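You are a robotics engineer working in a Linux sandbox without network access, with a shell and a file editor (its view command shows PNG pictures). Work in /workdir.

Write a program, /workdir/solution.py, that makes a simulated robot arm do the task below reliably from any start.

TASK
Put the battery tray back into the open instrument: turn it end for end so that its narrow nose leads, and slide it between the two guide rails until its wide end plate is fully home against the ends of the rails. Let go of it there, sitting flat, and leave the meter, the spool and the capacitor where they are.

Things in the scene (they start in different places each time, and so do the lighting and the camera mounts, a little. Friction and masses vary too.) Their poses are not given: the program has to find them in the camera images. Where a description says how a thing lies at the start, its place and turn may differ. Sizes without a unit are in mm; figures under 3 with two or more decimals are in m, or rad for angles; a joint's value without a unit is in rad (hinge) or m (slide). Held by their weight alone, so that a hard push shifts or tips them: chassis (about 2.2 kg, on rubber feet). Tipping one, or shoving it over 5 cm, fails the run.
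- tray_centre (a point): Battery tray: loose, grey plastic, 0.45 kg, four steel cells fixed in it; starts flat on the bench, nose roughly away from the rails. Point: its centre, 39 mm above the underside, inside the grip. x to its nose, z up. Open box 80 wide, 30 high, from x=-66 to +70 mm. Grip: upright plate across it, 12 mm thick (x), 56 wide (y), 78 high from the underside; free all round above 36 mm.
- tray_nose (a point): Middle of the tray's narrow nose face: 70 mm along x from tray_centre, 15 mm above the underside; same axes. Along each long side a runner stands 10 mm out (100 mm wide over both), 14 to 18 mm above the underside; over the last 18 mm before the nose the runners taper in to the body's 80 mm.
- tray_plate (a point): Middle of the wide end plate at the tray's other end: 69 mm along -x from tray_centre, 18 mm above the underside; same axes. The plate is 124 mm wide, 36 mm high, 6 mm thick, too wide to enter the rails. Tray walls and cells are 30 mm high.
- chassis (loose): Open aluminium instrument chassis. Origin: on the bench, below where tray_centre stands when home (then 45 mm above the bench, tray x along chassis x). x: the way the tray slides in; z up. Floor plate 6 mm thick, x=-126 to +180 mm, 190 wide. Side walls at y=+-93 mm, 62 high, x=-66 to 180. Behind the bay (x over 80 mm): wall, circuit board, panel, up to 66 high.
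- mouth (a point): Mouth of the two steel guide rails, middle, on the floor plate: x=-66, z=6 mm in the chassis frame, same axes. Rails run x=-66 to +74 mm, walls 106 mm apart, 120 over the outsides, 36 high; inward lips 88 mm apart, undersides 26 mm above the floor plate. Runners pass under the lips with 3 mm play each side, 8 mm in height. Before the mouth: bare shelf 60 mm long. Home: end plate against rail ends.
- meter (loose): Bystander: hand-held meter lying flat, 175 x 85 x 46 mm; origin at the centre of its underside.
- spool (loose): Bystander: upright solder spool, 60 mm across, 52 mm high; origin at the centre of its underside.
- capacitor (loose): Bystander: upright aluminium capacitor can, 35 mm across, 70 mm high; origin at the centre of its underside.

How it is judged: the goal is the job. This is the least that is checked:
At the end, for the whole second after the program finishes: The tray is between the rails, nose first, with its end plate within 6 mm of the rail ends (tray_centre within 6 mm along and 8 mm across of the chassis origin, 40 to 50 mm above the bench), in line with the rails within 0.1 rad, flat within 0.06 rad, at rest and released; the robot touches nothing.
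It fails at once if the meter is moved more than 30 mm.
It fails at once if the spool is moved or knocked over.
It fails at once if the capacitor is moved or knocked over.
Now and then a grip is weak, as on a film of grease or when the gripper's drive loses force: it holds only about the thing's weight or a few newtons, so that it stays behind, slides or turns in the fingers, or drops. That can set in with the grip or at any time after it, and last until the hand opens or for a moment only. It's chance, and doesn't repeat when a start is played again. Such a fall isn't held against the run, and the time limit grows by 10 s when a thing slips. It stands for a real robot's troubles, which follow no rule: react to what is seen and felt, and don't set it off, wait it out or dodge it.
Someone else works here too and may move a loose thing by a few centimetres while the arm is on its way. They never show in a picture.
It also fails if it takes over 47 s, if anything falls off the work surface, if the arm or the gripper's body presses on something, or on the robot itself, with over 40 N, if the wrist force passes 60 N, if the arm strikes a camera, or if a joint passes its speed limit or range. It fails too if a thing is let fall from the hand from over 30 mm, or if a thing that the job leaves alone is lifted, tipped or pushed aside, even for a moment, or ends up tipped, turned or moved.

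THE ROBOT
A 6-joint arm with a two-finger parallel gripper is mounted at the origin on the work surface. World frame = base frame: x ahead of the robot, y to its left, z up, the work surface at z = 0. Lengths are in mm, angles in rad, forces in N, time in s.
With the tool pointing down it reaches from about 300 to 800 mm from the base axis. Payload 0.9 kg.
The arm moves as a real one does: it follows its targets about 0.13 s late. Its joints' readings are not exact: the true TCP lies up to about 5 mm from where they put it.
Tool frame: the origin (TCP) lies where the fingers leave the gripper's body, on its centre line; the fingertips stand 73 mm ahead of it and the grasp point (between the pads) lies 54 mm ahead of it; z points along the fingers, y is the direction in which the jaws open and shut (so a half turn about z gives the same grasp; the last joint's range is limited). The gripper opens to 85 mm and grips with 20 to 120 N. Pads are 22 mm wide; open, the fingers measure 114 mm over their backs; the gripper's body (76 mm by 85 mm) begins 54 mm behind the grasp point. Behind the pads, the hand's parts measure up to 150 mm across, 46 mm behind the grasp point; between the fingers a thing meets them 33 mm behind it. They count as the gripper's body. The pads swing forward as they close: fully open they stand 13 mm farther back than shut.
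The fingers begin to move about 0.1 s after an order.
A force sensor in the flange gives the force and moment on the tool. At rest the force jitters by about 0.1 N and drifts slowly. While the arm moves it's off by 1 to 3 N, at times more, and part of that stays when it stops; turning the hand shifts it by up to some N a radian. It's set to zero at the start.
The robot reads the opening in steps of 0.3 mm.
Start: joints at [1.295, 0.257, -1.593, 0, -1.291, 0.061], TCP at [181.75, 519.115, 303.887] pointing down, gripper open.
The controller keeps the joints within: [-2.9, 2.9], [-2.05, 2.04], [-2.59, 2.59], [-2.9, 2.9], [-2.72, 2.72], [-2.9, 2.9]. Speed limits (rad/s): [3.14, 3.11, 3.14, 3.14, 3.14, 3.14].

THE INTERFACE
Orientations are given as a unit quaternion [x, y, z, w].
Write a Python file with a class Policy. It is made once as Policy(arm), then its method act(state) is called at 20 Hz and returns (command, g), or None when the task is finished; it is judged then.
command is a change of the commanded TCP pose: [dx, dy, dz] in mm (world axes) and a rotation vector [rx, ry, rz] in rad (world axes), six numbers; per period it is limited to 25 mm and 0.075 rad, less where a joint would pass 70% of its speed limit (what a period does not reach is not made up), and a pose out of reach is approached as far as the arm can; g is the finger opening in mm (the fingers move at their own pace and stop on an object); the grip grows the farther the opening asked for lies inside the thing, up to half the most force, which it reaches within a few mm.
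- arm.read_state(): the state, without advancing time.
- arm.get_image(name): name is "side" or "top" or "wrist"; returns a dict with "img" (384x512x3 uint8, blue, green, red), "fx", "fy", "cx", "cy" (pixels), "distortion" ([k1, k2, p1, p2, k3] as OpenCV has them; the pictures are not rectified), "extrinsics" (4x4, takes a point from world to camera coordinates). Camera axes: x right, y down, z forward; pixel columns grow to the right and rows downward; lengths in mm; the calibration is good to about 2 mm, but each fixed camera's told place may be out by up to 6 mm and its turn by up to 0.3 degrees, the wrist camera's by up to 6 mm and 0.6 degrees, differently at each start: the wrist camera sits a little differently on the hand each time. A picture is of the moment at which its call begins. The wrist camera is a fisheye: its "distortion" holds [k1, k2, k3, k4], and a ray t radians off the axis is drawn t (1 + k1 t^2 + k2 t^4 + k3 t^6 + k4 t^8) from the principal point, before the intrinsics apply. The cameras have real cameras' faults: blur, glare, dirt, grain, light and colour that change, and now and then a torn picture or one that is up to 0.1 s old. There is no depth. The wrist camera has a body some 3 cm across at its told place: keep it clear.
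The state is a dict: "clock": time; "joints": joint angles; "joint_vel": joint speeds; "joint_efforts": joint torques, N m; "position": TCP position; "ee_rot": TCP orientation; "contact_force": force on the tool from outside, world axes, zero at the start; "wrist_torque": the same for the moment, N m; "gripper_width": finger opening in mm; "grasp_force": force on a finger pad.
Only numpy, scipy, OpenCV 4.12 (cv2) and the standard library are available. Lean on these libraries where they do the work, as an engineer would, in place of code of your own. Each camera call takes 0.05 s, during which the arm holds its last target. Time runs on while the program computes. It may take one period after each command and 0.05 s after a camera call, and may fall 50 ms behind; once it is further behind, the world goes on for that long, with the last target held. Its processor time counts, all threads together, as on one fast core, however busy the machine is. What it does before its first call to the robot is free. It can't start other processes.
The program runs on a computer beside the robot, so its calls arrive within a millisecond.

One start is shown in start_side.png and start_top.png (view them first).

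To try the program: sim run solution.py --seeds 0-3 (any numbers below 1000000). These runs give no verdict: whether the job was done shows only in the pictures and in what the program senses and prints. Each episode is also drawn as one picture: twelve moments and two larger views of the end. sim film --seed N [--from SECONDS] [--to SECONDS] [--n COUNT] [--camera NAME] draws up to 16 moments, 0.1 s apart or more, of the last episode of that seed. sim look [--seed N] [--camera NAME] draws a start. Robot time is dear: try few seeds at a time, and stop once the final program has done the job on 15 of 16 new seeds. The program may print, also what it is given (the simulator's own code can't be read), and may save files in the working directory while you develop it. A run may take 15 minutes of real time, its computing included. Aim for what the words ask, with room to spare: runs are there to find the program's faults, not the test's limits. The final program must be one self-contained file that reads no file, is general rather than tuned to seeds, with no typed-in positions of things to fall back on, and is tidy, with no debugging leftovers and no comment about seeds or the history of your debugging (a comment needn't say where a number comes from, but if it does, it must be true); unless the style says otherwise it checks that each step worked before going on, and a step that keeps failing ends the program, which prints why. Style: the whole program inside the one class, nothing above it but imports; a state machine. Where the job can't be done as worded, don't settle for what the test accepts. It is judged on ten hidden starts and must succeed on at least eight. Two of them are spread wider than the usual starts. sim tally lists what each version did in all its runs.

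View /workdir/start_side.png

View /workdir/start_top.png

```bash
cd /workdir; ls -la; sim --help; nproc; python3 -c "import cv2,scipy,numpy;print(cv2.__version__,scipy.__version__,numpy.__version__)"
```

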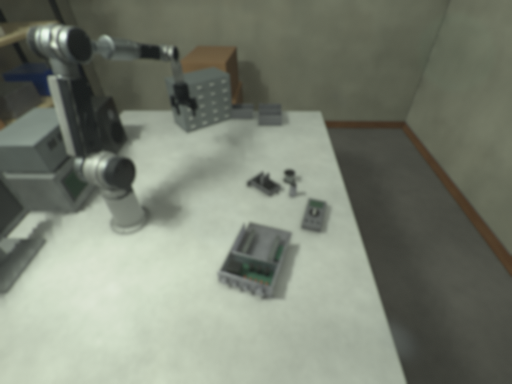

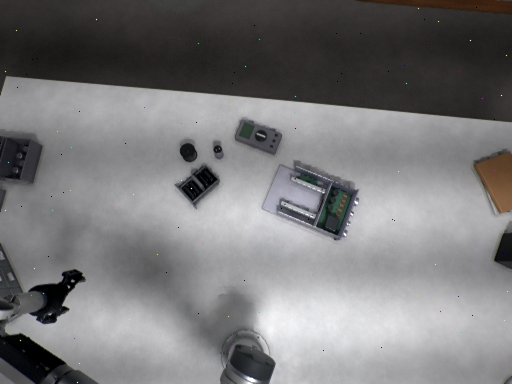

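```text
total 428
drwxr-xr-x  3 agent agent   4096 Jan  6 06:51 .
drwxr-xr-x 23 root  root    4096 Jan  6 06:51 ..
drwxr-xr-x  2 agent agent   4096 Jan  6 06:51 pics
-rw-r--r--  1 agent agent 187877 Jan  1  1970 start_side.png
-rw-r--r--  1 agent agent 235495 Jan  1  1970 start_top.png
usage: sim [-h] {run,look,film,tally} ...

positional arguments:
  {run,look,film,tally}

options:
  -h, --help            show this help message and exit
4
4.12.0 1.16.1 2.3.5
```

```bash
cd /workdir; for c in run look film tally; do sim $c --help; done; ls pics; sim look --seed 1 --camera top; sim look --seed 1 --camera wrist
```

```text
usage: sim run [-h] [--seeds SEEDS] [--film] program

positional arguments:
  program

options:
  -h, --help     show this help message and exit
  --seeds SEEDS
  --film
usage: sim look [-h] [--seed SEED] [--camera CAMERA]

options:
  -h, --help       show this help message and exit
  --seed SEED
  --camera CAMERA
usage: sim film [-h] [--seed SEED] [--from START] [--to STOP] [--n N]
                [--camera CAMERA]

options:
  -h, --help       show this help message and exit
  --seed SEED
  --from START
  --to STOP
  --n N
  --camera CAMERA
usage: sim tally [-h] [program]

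positional arguments:
  program

options:
  -h, --help  show this help message and exit
picture: /workdir/pics/look_1.png
picture: /workdir/pics/look_2.png
```

View /workdir/pics/look_1.png

View /workdir/pics/look_2.png

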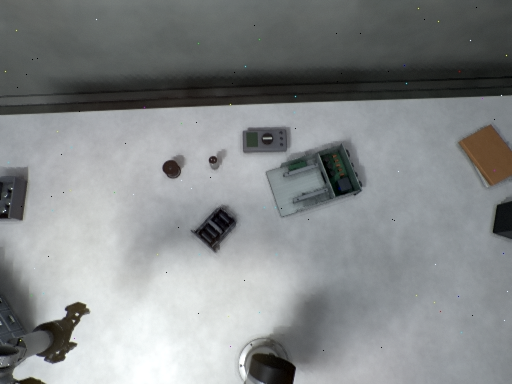

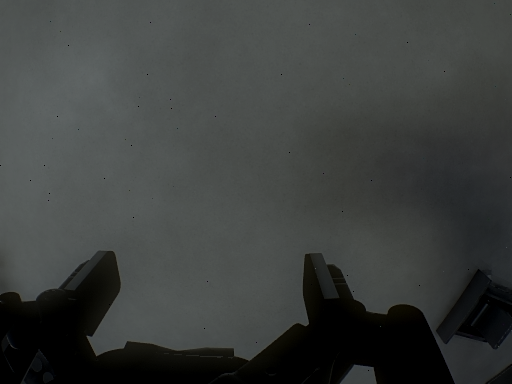

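```bash
cd /workdir; for s in 2 3 4 5 6 7 8 9 10 11 12 13; do sim look --seed $s --camera top; done; python3 -c "
import cv2,numpy as np
ims=[cv2.imread(f'pics/look_{i}.png') for i in range(3,15)]
cv2.imwrite('m.png',np.vstack([np.hstack(ims[i*3:i*3+3]) for i in range(4)]))"
```

View /workdir/m.png

```text
picture: /workdir/pics/look_3.png
picture: /workdir/pics/look_4.png
picture: /workdir/pics/look_5.png
picture: /workdir/pics/look_6.png
picture: /workdir/pics/look_7.png
picture: /workdir/pics/look_8.png
picture: /workdir/pics/look_9.png
picture: /workdir/pics/look_10.png
picture: /workdir/pics/look_11.png
picture: /workdir/pics/look_12.png
picture: /workdir/pics/look_13.png
picture: /workdir/pics/look_14.png
```

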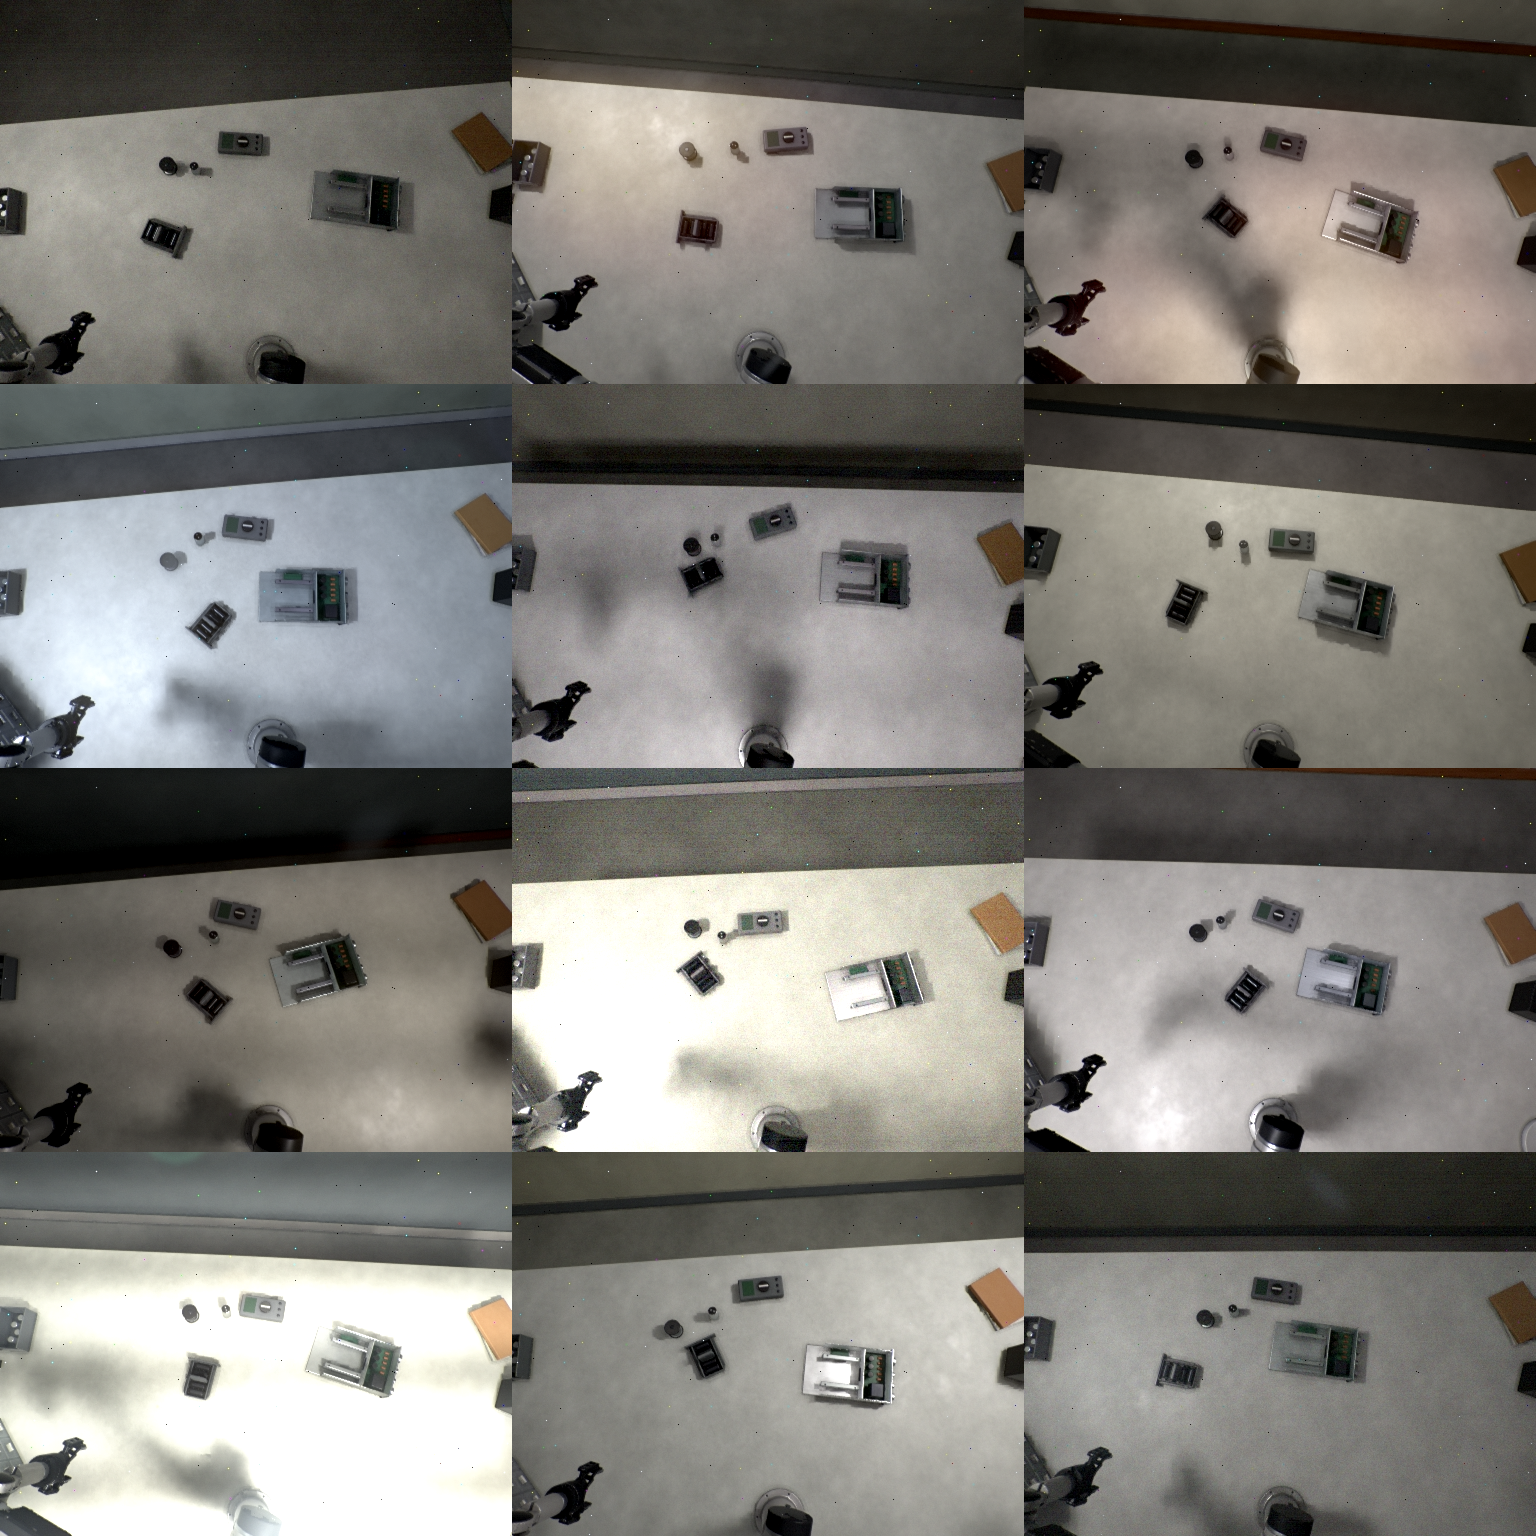

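```bash
cd /workdir; mkdir -p data; cat > probe.py <<'E'
import numpy as np, pickle, time
from scipy.spatial.transform import Rotation as R
class Policy:
    def __init__(s, arm):
        s.arm=arm; s.log=[]; s.g=s.run()
    def snap(s,*names):
        for n in names:
            s.log.append((n,s.arm.read_state(),s.arm.get_image(n)))
    def go(s,p,yaw,T):
        p=np.array(p,float); n=int(T*20)
        r=R.from_euler('z',yaw)*R.from_euler('x',np.pi)
        dp=p-s.p; dr=(r*s.r.inv()).as_rotvec()
        u=np.linspace(0,1,n+1); u=np.diff(u*u*(3-2*u))
        for k in u: yield np.r_[dp*k,dr*k],85
        for k in range(8): yield np.zeros(6),85
        s.p=p; s.r=r
        print(s.arm.read_state())
    def run(s):
        st=s.arm.read_state(); print(st)
        s.p=np.array(st['position']); s.r=R.from_quat(st['ee_rot']); print(s.r.as_matrix())
        s.snap('top','side','wrist')
        for l in s.log: print({k:v for k,v in l[2].items() if k!='img'})
        y=np.arctan2(*s.r.as_matrix()[1::-1,0])
        yield from s.go([430,130,250],y-0.8,2); s.snap('wrist','top','side')
        yield from s.go([430,130,160],y-0.8,1); s.snap('wrist')
        yield from s.go([500,-100,250],y-1.6,1.5); s.snap('wrist','top','side')
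        yield from s.go([500,-100,170],y-2.6,1.5); s.snap('wrist')
        pickle.dump(s.log,open('data/probe.pkl','wb'))
    def act(s,st): return next(s.g,None)
E
sim run probe.py --seeds 1
```

```text
seed 1: ran (9.45 s)
  peaks (forces smoothed over 0.04 s; joint_speed as a share of its limit): {'wrist_N': 0.78, 'joint_speed': 0.31}
  printed:
    {'clock': 0.0, 'joints': array([ 1.29460129e+00,  2.57658274e-01, -1.59395198e+00,  6.34511640e-05,
           -1.29109823e+00,  6.06043808e-02]), 'joint_vel': array([-0.00016063,  0.00041543, -0.00075676,  0.00045943,  0.00245934,
            0.00109558]), 'joint_efforts': array([ 4.40937268e-03, -2.61861337e+01,  1.67705364e+01, -5.82277550e-01,
            9.70529912e-03,  5.00018819e-03]), 'position': array([181.67516978, 518.90593896, 303.342949  ]), 'ee_rot': array([ 8.15623741e-01,  5.78582406e-01, -4.53772085e-04,  3.26019155e-04]), 'contact_force': array([0., 0., 0.]), 'wrist_torque': array([0.00529312, 0.00352854, 0.00199451]), 'grasp_force': 0.0, 'gripper_width': 85.37400000000001}
    [[ 3.30484387e-01  9.43811389e-01 -3.62956676e-04]
     [ 9.43810797e-01 -3.30484586e-01 -1.05690702e-03]
     [-1.11747247e-03  6.72883684e-06 -9.99999376e-01]]
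    {'fx': 314.92800000000005, 'fy': 314.112, 'cx': 248.756, 'cy': 193.3, 'distortion': array([-0.05142,  0.05377, -0.00019,  0.00067, -0.01749]), 'extrinsics': array([[-3.84505889e-02, -9.99210656e-01, -9.98083570e-03,
             5.71354126e+01],
           [-9.71578417e-01,  3.97182618e-02, -2.33362033e-01,
             5.88331088e+02],
           [ 2.33574251e-01,  7.24256963e-04, -9.72338698e-01,
             1.08126144e+03],
           [ 0.00000000e+00,  0.00000000e+00,  0.00000000e+00,
             1.00000000e+00]])}
    {'fx': 269.7142857142857, 'fy': 269.7142857142857, 'cx': 259.3857142857143, 'cy': 206.35714285714286, 'distortion': array([-0.015,  0.   ,  0.   ,  0.   ,  0.   ]), 'extrinsics': array([[ 9.99502405e-01, -2.36881556e-02, -2.08282077e-02,
            -5.94364119e+02],
           [-3.14012228e-02, -6.84771833e-01, -7.28080696e-01,
             7.95743602e+01],
           [ 2.98431884e-03,  7.28372437e-01, -6.85174931e-01,
             1.15676243e+03],
           [ 0.00000000e+00,  0.00000000e+00,  0.00000000e+00,
             1.00000000e+00]])}
    {'fx': 335.44000000000005, 'fy': 335.20000000000005, 'cx': 255.5, 'cy': 191.5, 'distortion': array([-0.012,  0.   ,  0.   ,  0.   ]), 'extrinsics': array([[ 9.43109006e-01, -3.32483028e-01, -6.61640213e-04,
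            -1.68242923e+01],
           [-3.18251573e-01, -9.03313009e-01,  2.87648300e-01,
             4.88461849e+02],
           [-9.62358460e-02, -2.71073134e-01, -9.57735881e-01,
             5.37522880e+02],
           [ 0.00000000e+00,  0.00000000e+00,  0.00000000e+00,
             1.00000000e+00]])}
    {'clock': 2.55, 'joints': array([ 3.68627601e-01,  6.63590041e-02, -1.93578863e+00,  7.22538460e-05,
           -1.13804835e+00, -6.57390533e-02]), 'joint_vel': array([-0.0008549 ,  0.00500838,  0.00262336, -0.00024172,  0.00198065,
           -0.00104855]), 'joint_efforts': array([-3.44231159, -4.45674542, 16.51006682, -0.53813793,  0.91765219,
           -0.20212286]), 'position': array([429.77672166, 130.33480406, 250.73601575]), 'ee_rot': array([ 9.76511280e-01,  2.15465152e-01,  6.85392030e-04, -1.37786651e-04]), 'contact_force': array([-3.2833052 ,  0.39695129, -0.20861653]), 'wrist_torque': array([0.00853372, 0.01494553, 0.01693734]), 'grasp_force': 0.0, 'gripper_width': 85.095}
    {'clock': 4.1, 'joints': array([ 3.68080098e-01,  1.89737330e-01, -2.02288659e+00,  6.13814136e-05,
           -9.27368059e-01, -6.59341107e-02]), 'joint_vel': array([ 0.00042173, -0.00094662,  0.00069192,  0.00029928,  0.00051808,
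           -0.00068961]), 'joint_efforts': array([-4.74660577, -8.78213582,  6.09304715, -0.39586997,  0.91163721,
           -0.21649968]), 'position': array([430.2753373 , 130.26012285, 160.72853199]), 'ee_rot': array([ 9.76549863e-01,  2.15289860e-01,  7.87525910e-04, -1.44739044e-04]), 'contact_force': array([-3.2581355 ,  0.23379908, -0.20001677]), 'wrist_torque': array([0.00729745, 0.01998876, 0.01254254]), 'grasp_force': 0.0, 'gripper_width': 85.095}
    {'clock': 6.05, 'joints': array([-1.31189812e-01,  2.07857650e-01, -1.77600544e+00,  7.40495042e-05,
           -1.15661983e+00,  2.34596664e-01]), 'joint_vel': array([-0.00033173,  0.00179651,  0.00266963,  0.00026476, -0.00177096,
            0.00072924]), 'joint_efforts': array([-3.50021871, -8.56807413, 16.60296765, -0.90941782, -0.90545106,
            0.21054008]), 'position': array([499.93163476, -99.53734926, 250.53613395]), 'ee_rot': array([ 9.83318742e-01, -1.81889919e-01,  5.52375037e-04, -6.25330225e-05]), 'contact_force': array([-5.75412303,  1.43777295,  0.08538001]), 'wrist_torque': array([ 0.01060661,  0.02872646, -0.03590583]), 'grasp_force': 0.0, 'gripper_width': 85.095}
    {'clock': 8.1, 'joints': array([-1.31184143e-01,  3.04942255e-01, -1.85043494e+00, -1.05620021e-03,
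           -9.85606213e-01,  1.23556698e+00]), 'joint_vel': array([ 0.0001122 , -0.00044126, -0.00533947, -0.00014892,  0.00419755,
            0.00017434]), 'joint_efforts': array([ -3.515951  , -11.31469709,   6.97336344,  -1.46848324,
             0.9092882 ,   0.20870427]), 'position': array([500.35095854, -99.8147592 , 170.88239869]), 'ee_rot': array([ 7.75629717e-01, -6.31187972e-01,  4.90319198e-04,  2.15084270e-04]), 'contact_force': array([-5.47696199,  4.61268207,  0.93031128]), 'wrist_torque': array([ 0.01141554,  0.03509782, -0.08927799]), 'grasp_force': 0.0, 'gripper_width': 85.095}
seed 1 drawn, picture: /workdir/pics/film_1_1.png
1 run
```

```bash
cd /workdir; python3 -c "
import cv2,numpy as np,pickle
from scipy.spatial.transform import Rotation as R
np.set_printoptions(precision=3,suppress=True)
L=pickle.load(open('data/probe.pkl','rb'))
w=[l for l in L if l[0]=='wrist']
for n,s,i in w:
    T=np.eye(4);T[:3,:3]=R.from_quat(s['ee_rot']).as_matrix();T[:3,3]=s['position']
    print(np.linalg.inv(i['extrinsics']@T))
ims=[cv2.resize(l[2]['img'],None,fx=1.7,fy=1.7,interpolation=cv2.INTER_CUBIC) for l in w[1:]]
cv2.imwrite('m.png',np.vstack([np.hstack(ims[i*2:i*2+2]) for i in range(2)]))
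for l in L[:2]: print(np.linalg.inv(l[2]['extrinsics']))
"
```

View /workdir/m.png

View /workdir/pics/film_1_1.png

```text
[[ -0.002  -0.958  -0.287  72.53 ]
 [  1.     -0.002  -0.001  18.421]
 [  0.001  -0.287   0.958 -71.032]
 [  0.      0.      0.      1.   ]]
[[ -0.002  -0.958  -0.287  72.524]
 [  1.     -0.002  -0.001  18.423]
 [  0.001  -0.287   0.958 -71.022]
 [  0.      0.      0.      1.   ]]
[[ -0.002  -0.958  -0.287  72.525]
 [  1.     -0.002  -0.001  18.418]
 [  0.001  -0.287   0.958 -71.02 ]
 [  0.      0.      0.      1.   ]]
[[ -0.002  -0.958  -0.287  72.532]
 [  1.     -0.002  -0.001  18.413]
 [  0.001  -0.287   0.958 -71.035]
 [  0.      0.      0.      1.   ]]
[[ -0.002  -0.958  -0.287  72.528]
 [  1.     -0.002  -0.001  18.416]
 [  0.001  -0.287   0.958 -71.019]
 [  0.      0.      0.      1.   ]]
[[  -0.038   -0.972    0.234  321.252]
 [  -0.999    0.04     0.001   32.94 ]
 [  -0.01    -0.233   -0.972 1189.217]
 [   0.       0.       0.       1.   ]]
[[   1.      -0.031    0.003  593.115]
 [  -0.024   -0.685    0.728 -802.143]
 [  -0.021   -0.728   -0.685  838.142]
 [   0.       0.       0.       1.   ]]
```

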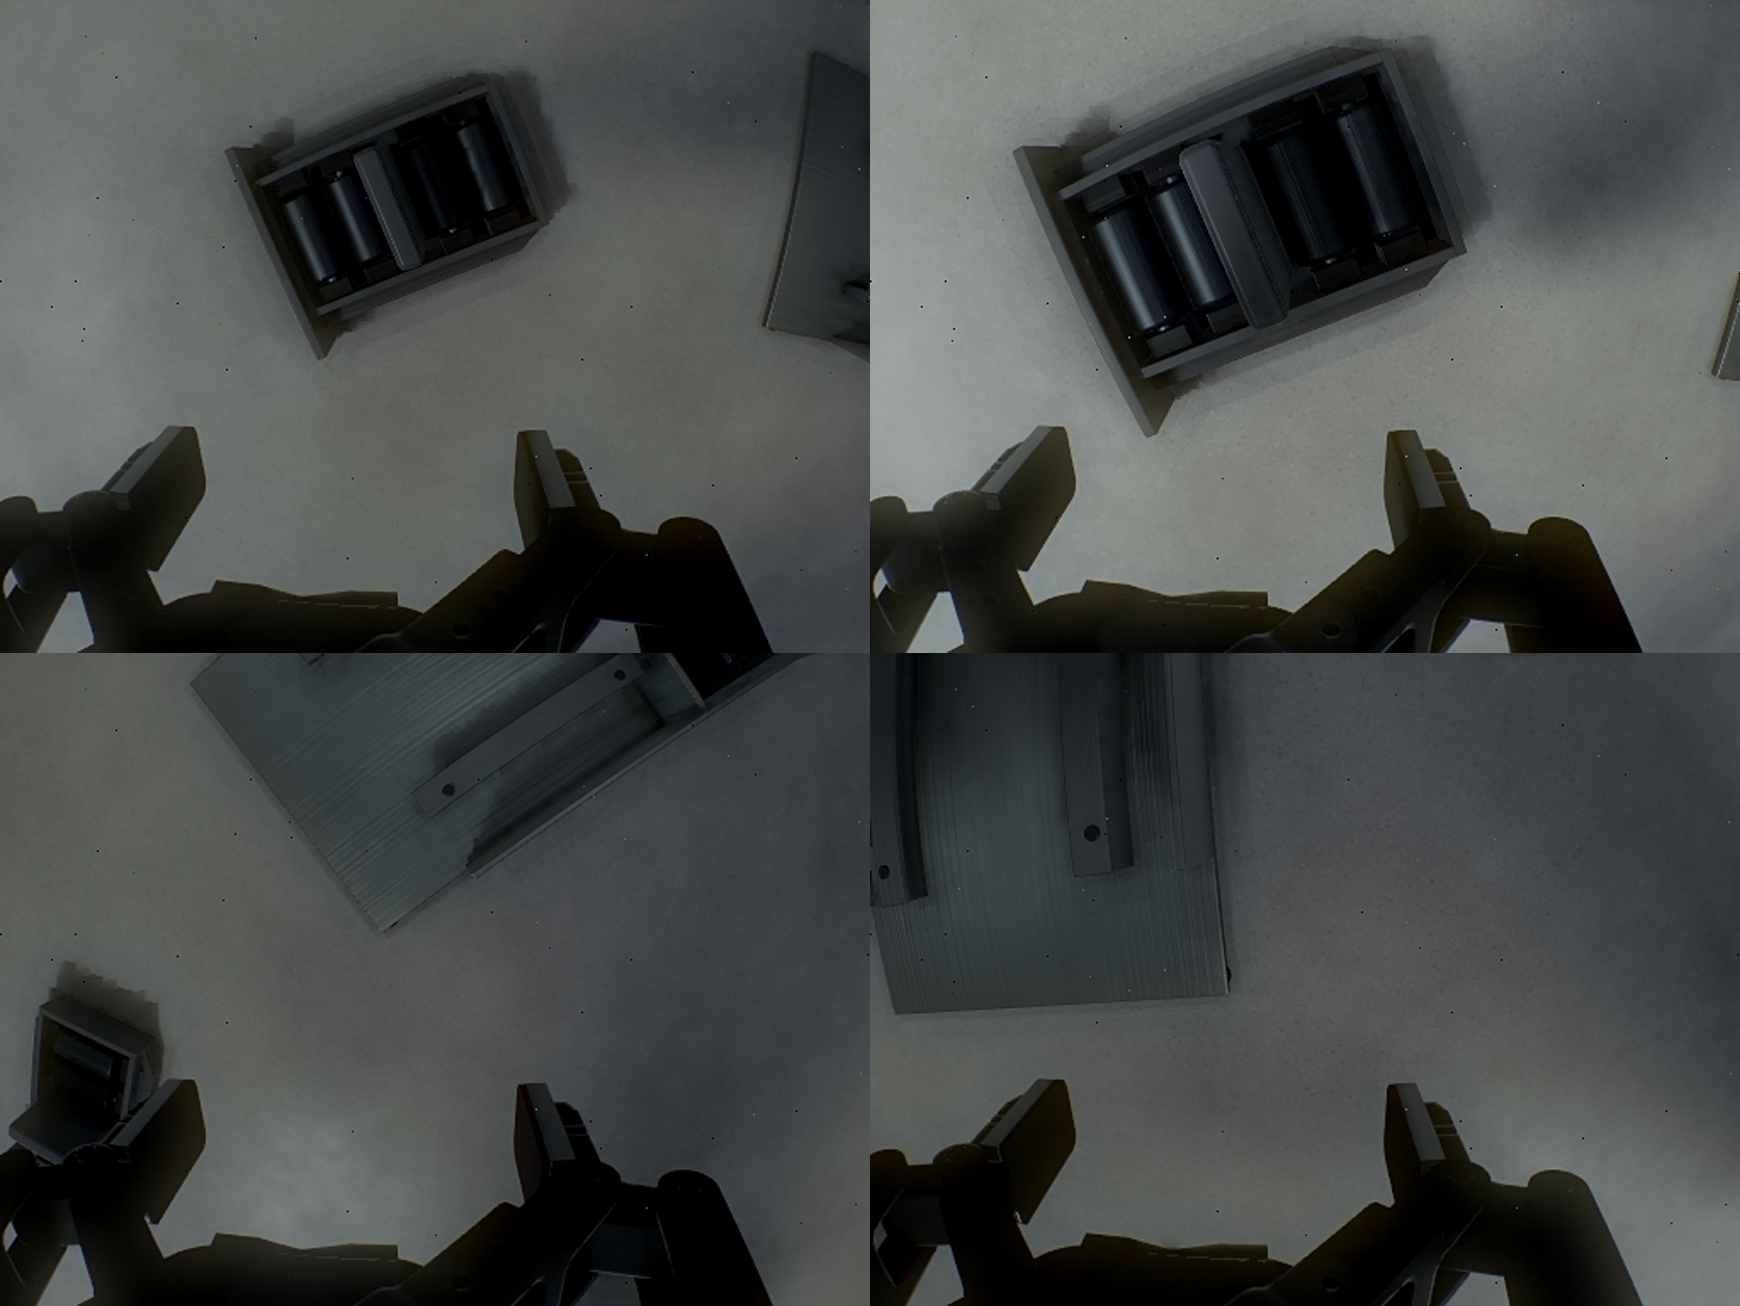

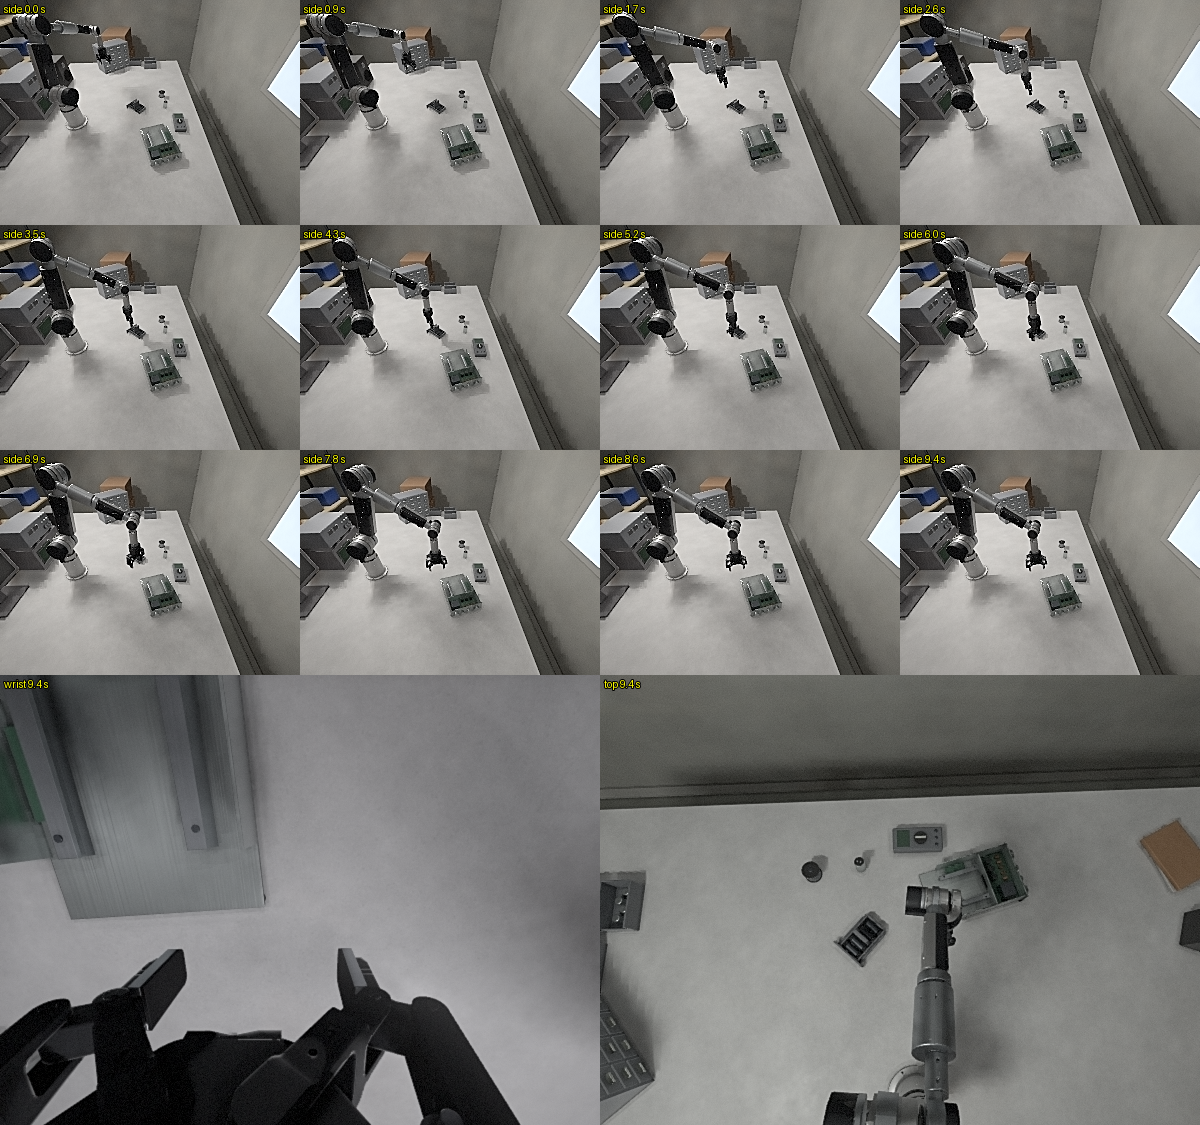

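```bash
cd /workdir; cat > probe2.py <<'E'
import numpy as np, pickle
class Policy:
    def __init__(s, arm): s.arm=arm
    def act(s,st):
        L=[s.arm.get_image(n) for n in ('top','top','top','side')]
        k='%06d'%(abs(L[0]['extrinsics'][0,3]*1e4)%1e6)
        pickle.dump(L,open(f'data/top_{k}.pkl','wb')); print(k)
E
sim run probe2.py --seeds 0-15 | grep -A1 -E "^seed.*ran|printed" | grep -E "^seed|^ +[0-9]" | paste - - > data/topkeys.txt; cat data/topkeys.txt
cat > rect.py <<'E'
import cv2,numpy as np,pickle
def rect(i,xs,ys,z):
    X,Y=np.meshgrid(xs,ys); P=np.stack([X,Y,0*X+z],-1).reshape(-1,3)
    E=i['extrinsics'];K=np.array([[i['fx'],0,i['cx']],[0,i['fy'],i['cy']],[0,0,1]])
    uv=cv2.projectPoints(P@E[:3,:3].T+E[:3,3],np.zeros(3),np.zeros(3),K,i['distortion'])[0].reshape(*X.shape,2).astype('f4')
    return cv2.remap(i['img'],uv,None,cv2.INTER_CUBIC)
ims=[]
for l in open('data/topkeys.txt'):
    L=pickle.load(open(f'data/top_{l.split()[-1]}.pkl','rb'))
    i=dict(L[0]); i['img']=np.median([a['img'] for a in L[:3]],0).astype('u1')
    r=rect(i,np.arange(250,950,2.),np.arange(500,-600,-2.),30)
    ims.append(np.ascontiguousarray(np.rot90(r)))
cv2.imwrite('m.png',np.vstack([np.hstack(ims[i*4:i*4+4]) for i in range(4)]))
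E
python3 rect.py
```

View /workdir/m.png

```text
seed 0: ran (1.5 s)	    332263
seed 1: ran (1.5 s)	    571354
seed 2: ran (1.5 s)	    782924
seed 3: ran (1.5 s)	    076258
seed 4: ran (1.5 s)	    114432
seed 5: ran (1.5 s)	    814172
seed 6: ran (1.5 s)	    026138
seed 7: ran (1.5 s)	    179780
seed 8: ran (1.5 s)	    682697
seed 9: ran (1.5 s)	    533081
seed 10: ran (1.5 s)	    010025
seed 11: ran (1.5 s)	    078648
seed 12: ran (1.5 s)	    672471
seed 13: ran (1.5 s)	    332958
seed 14: ran (1.5 s)	    103994
seed 15: ran (1.5 s)	    236842
```

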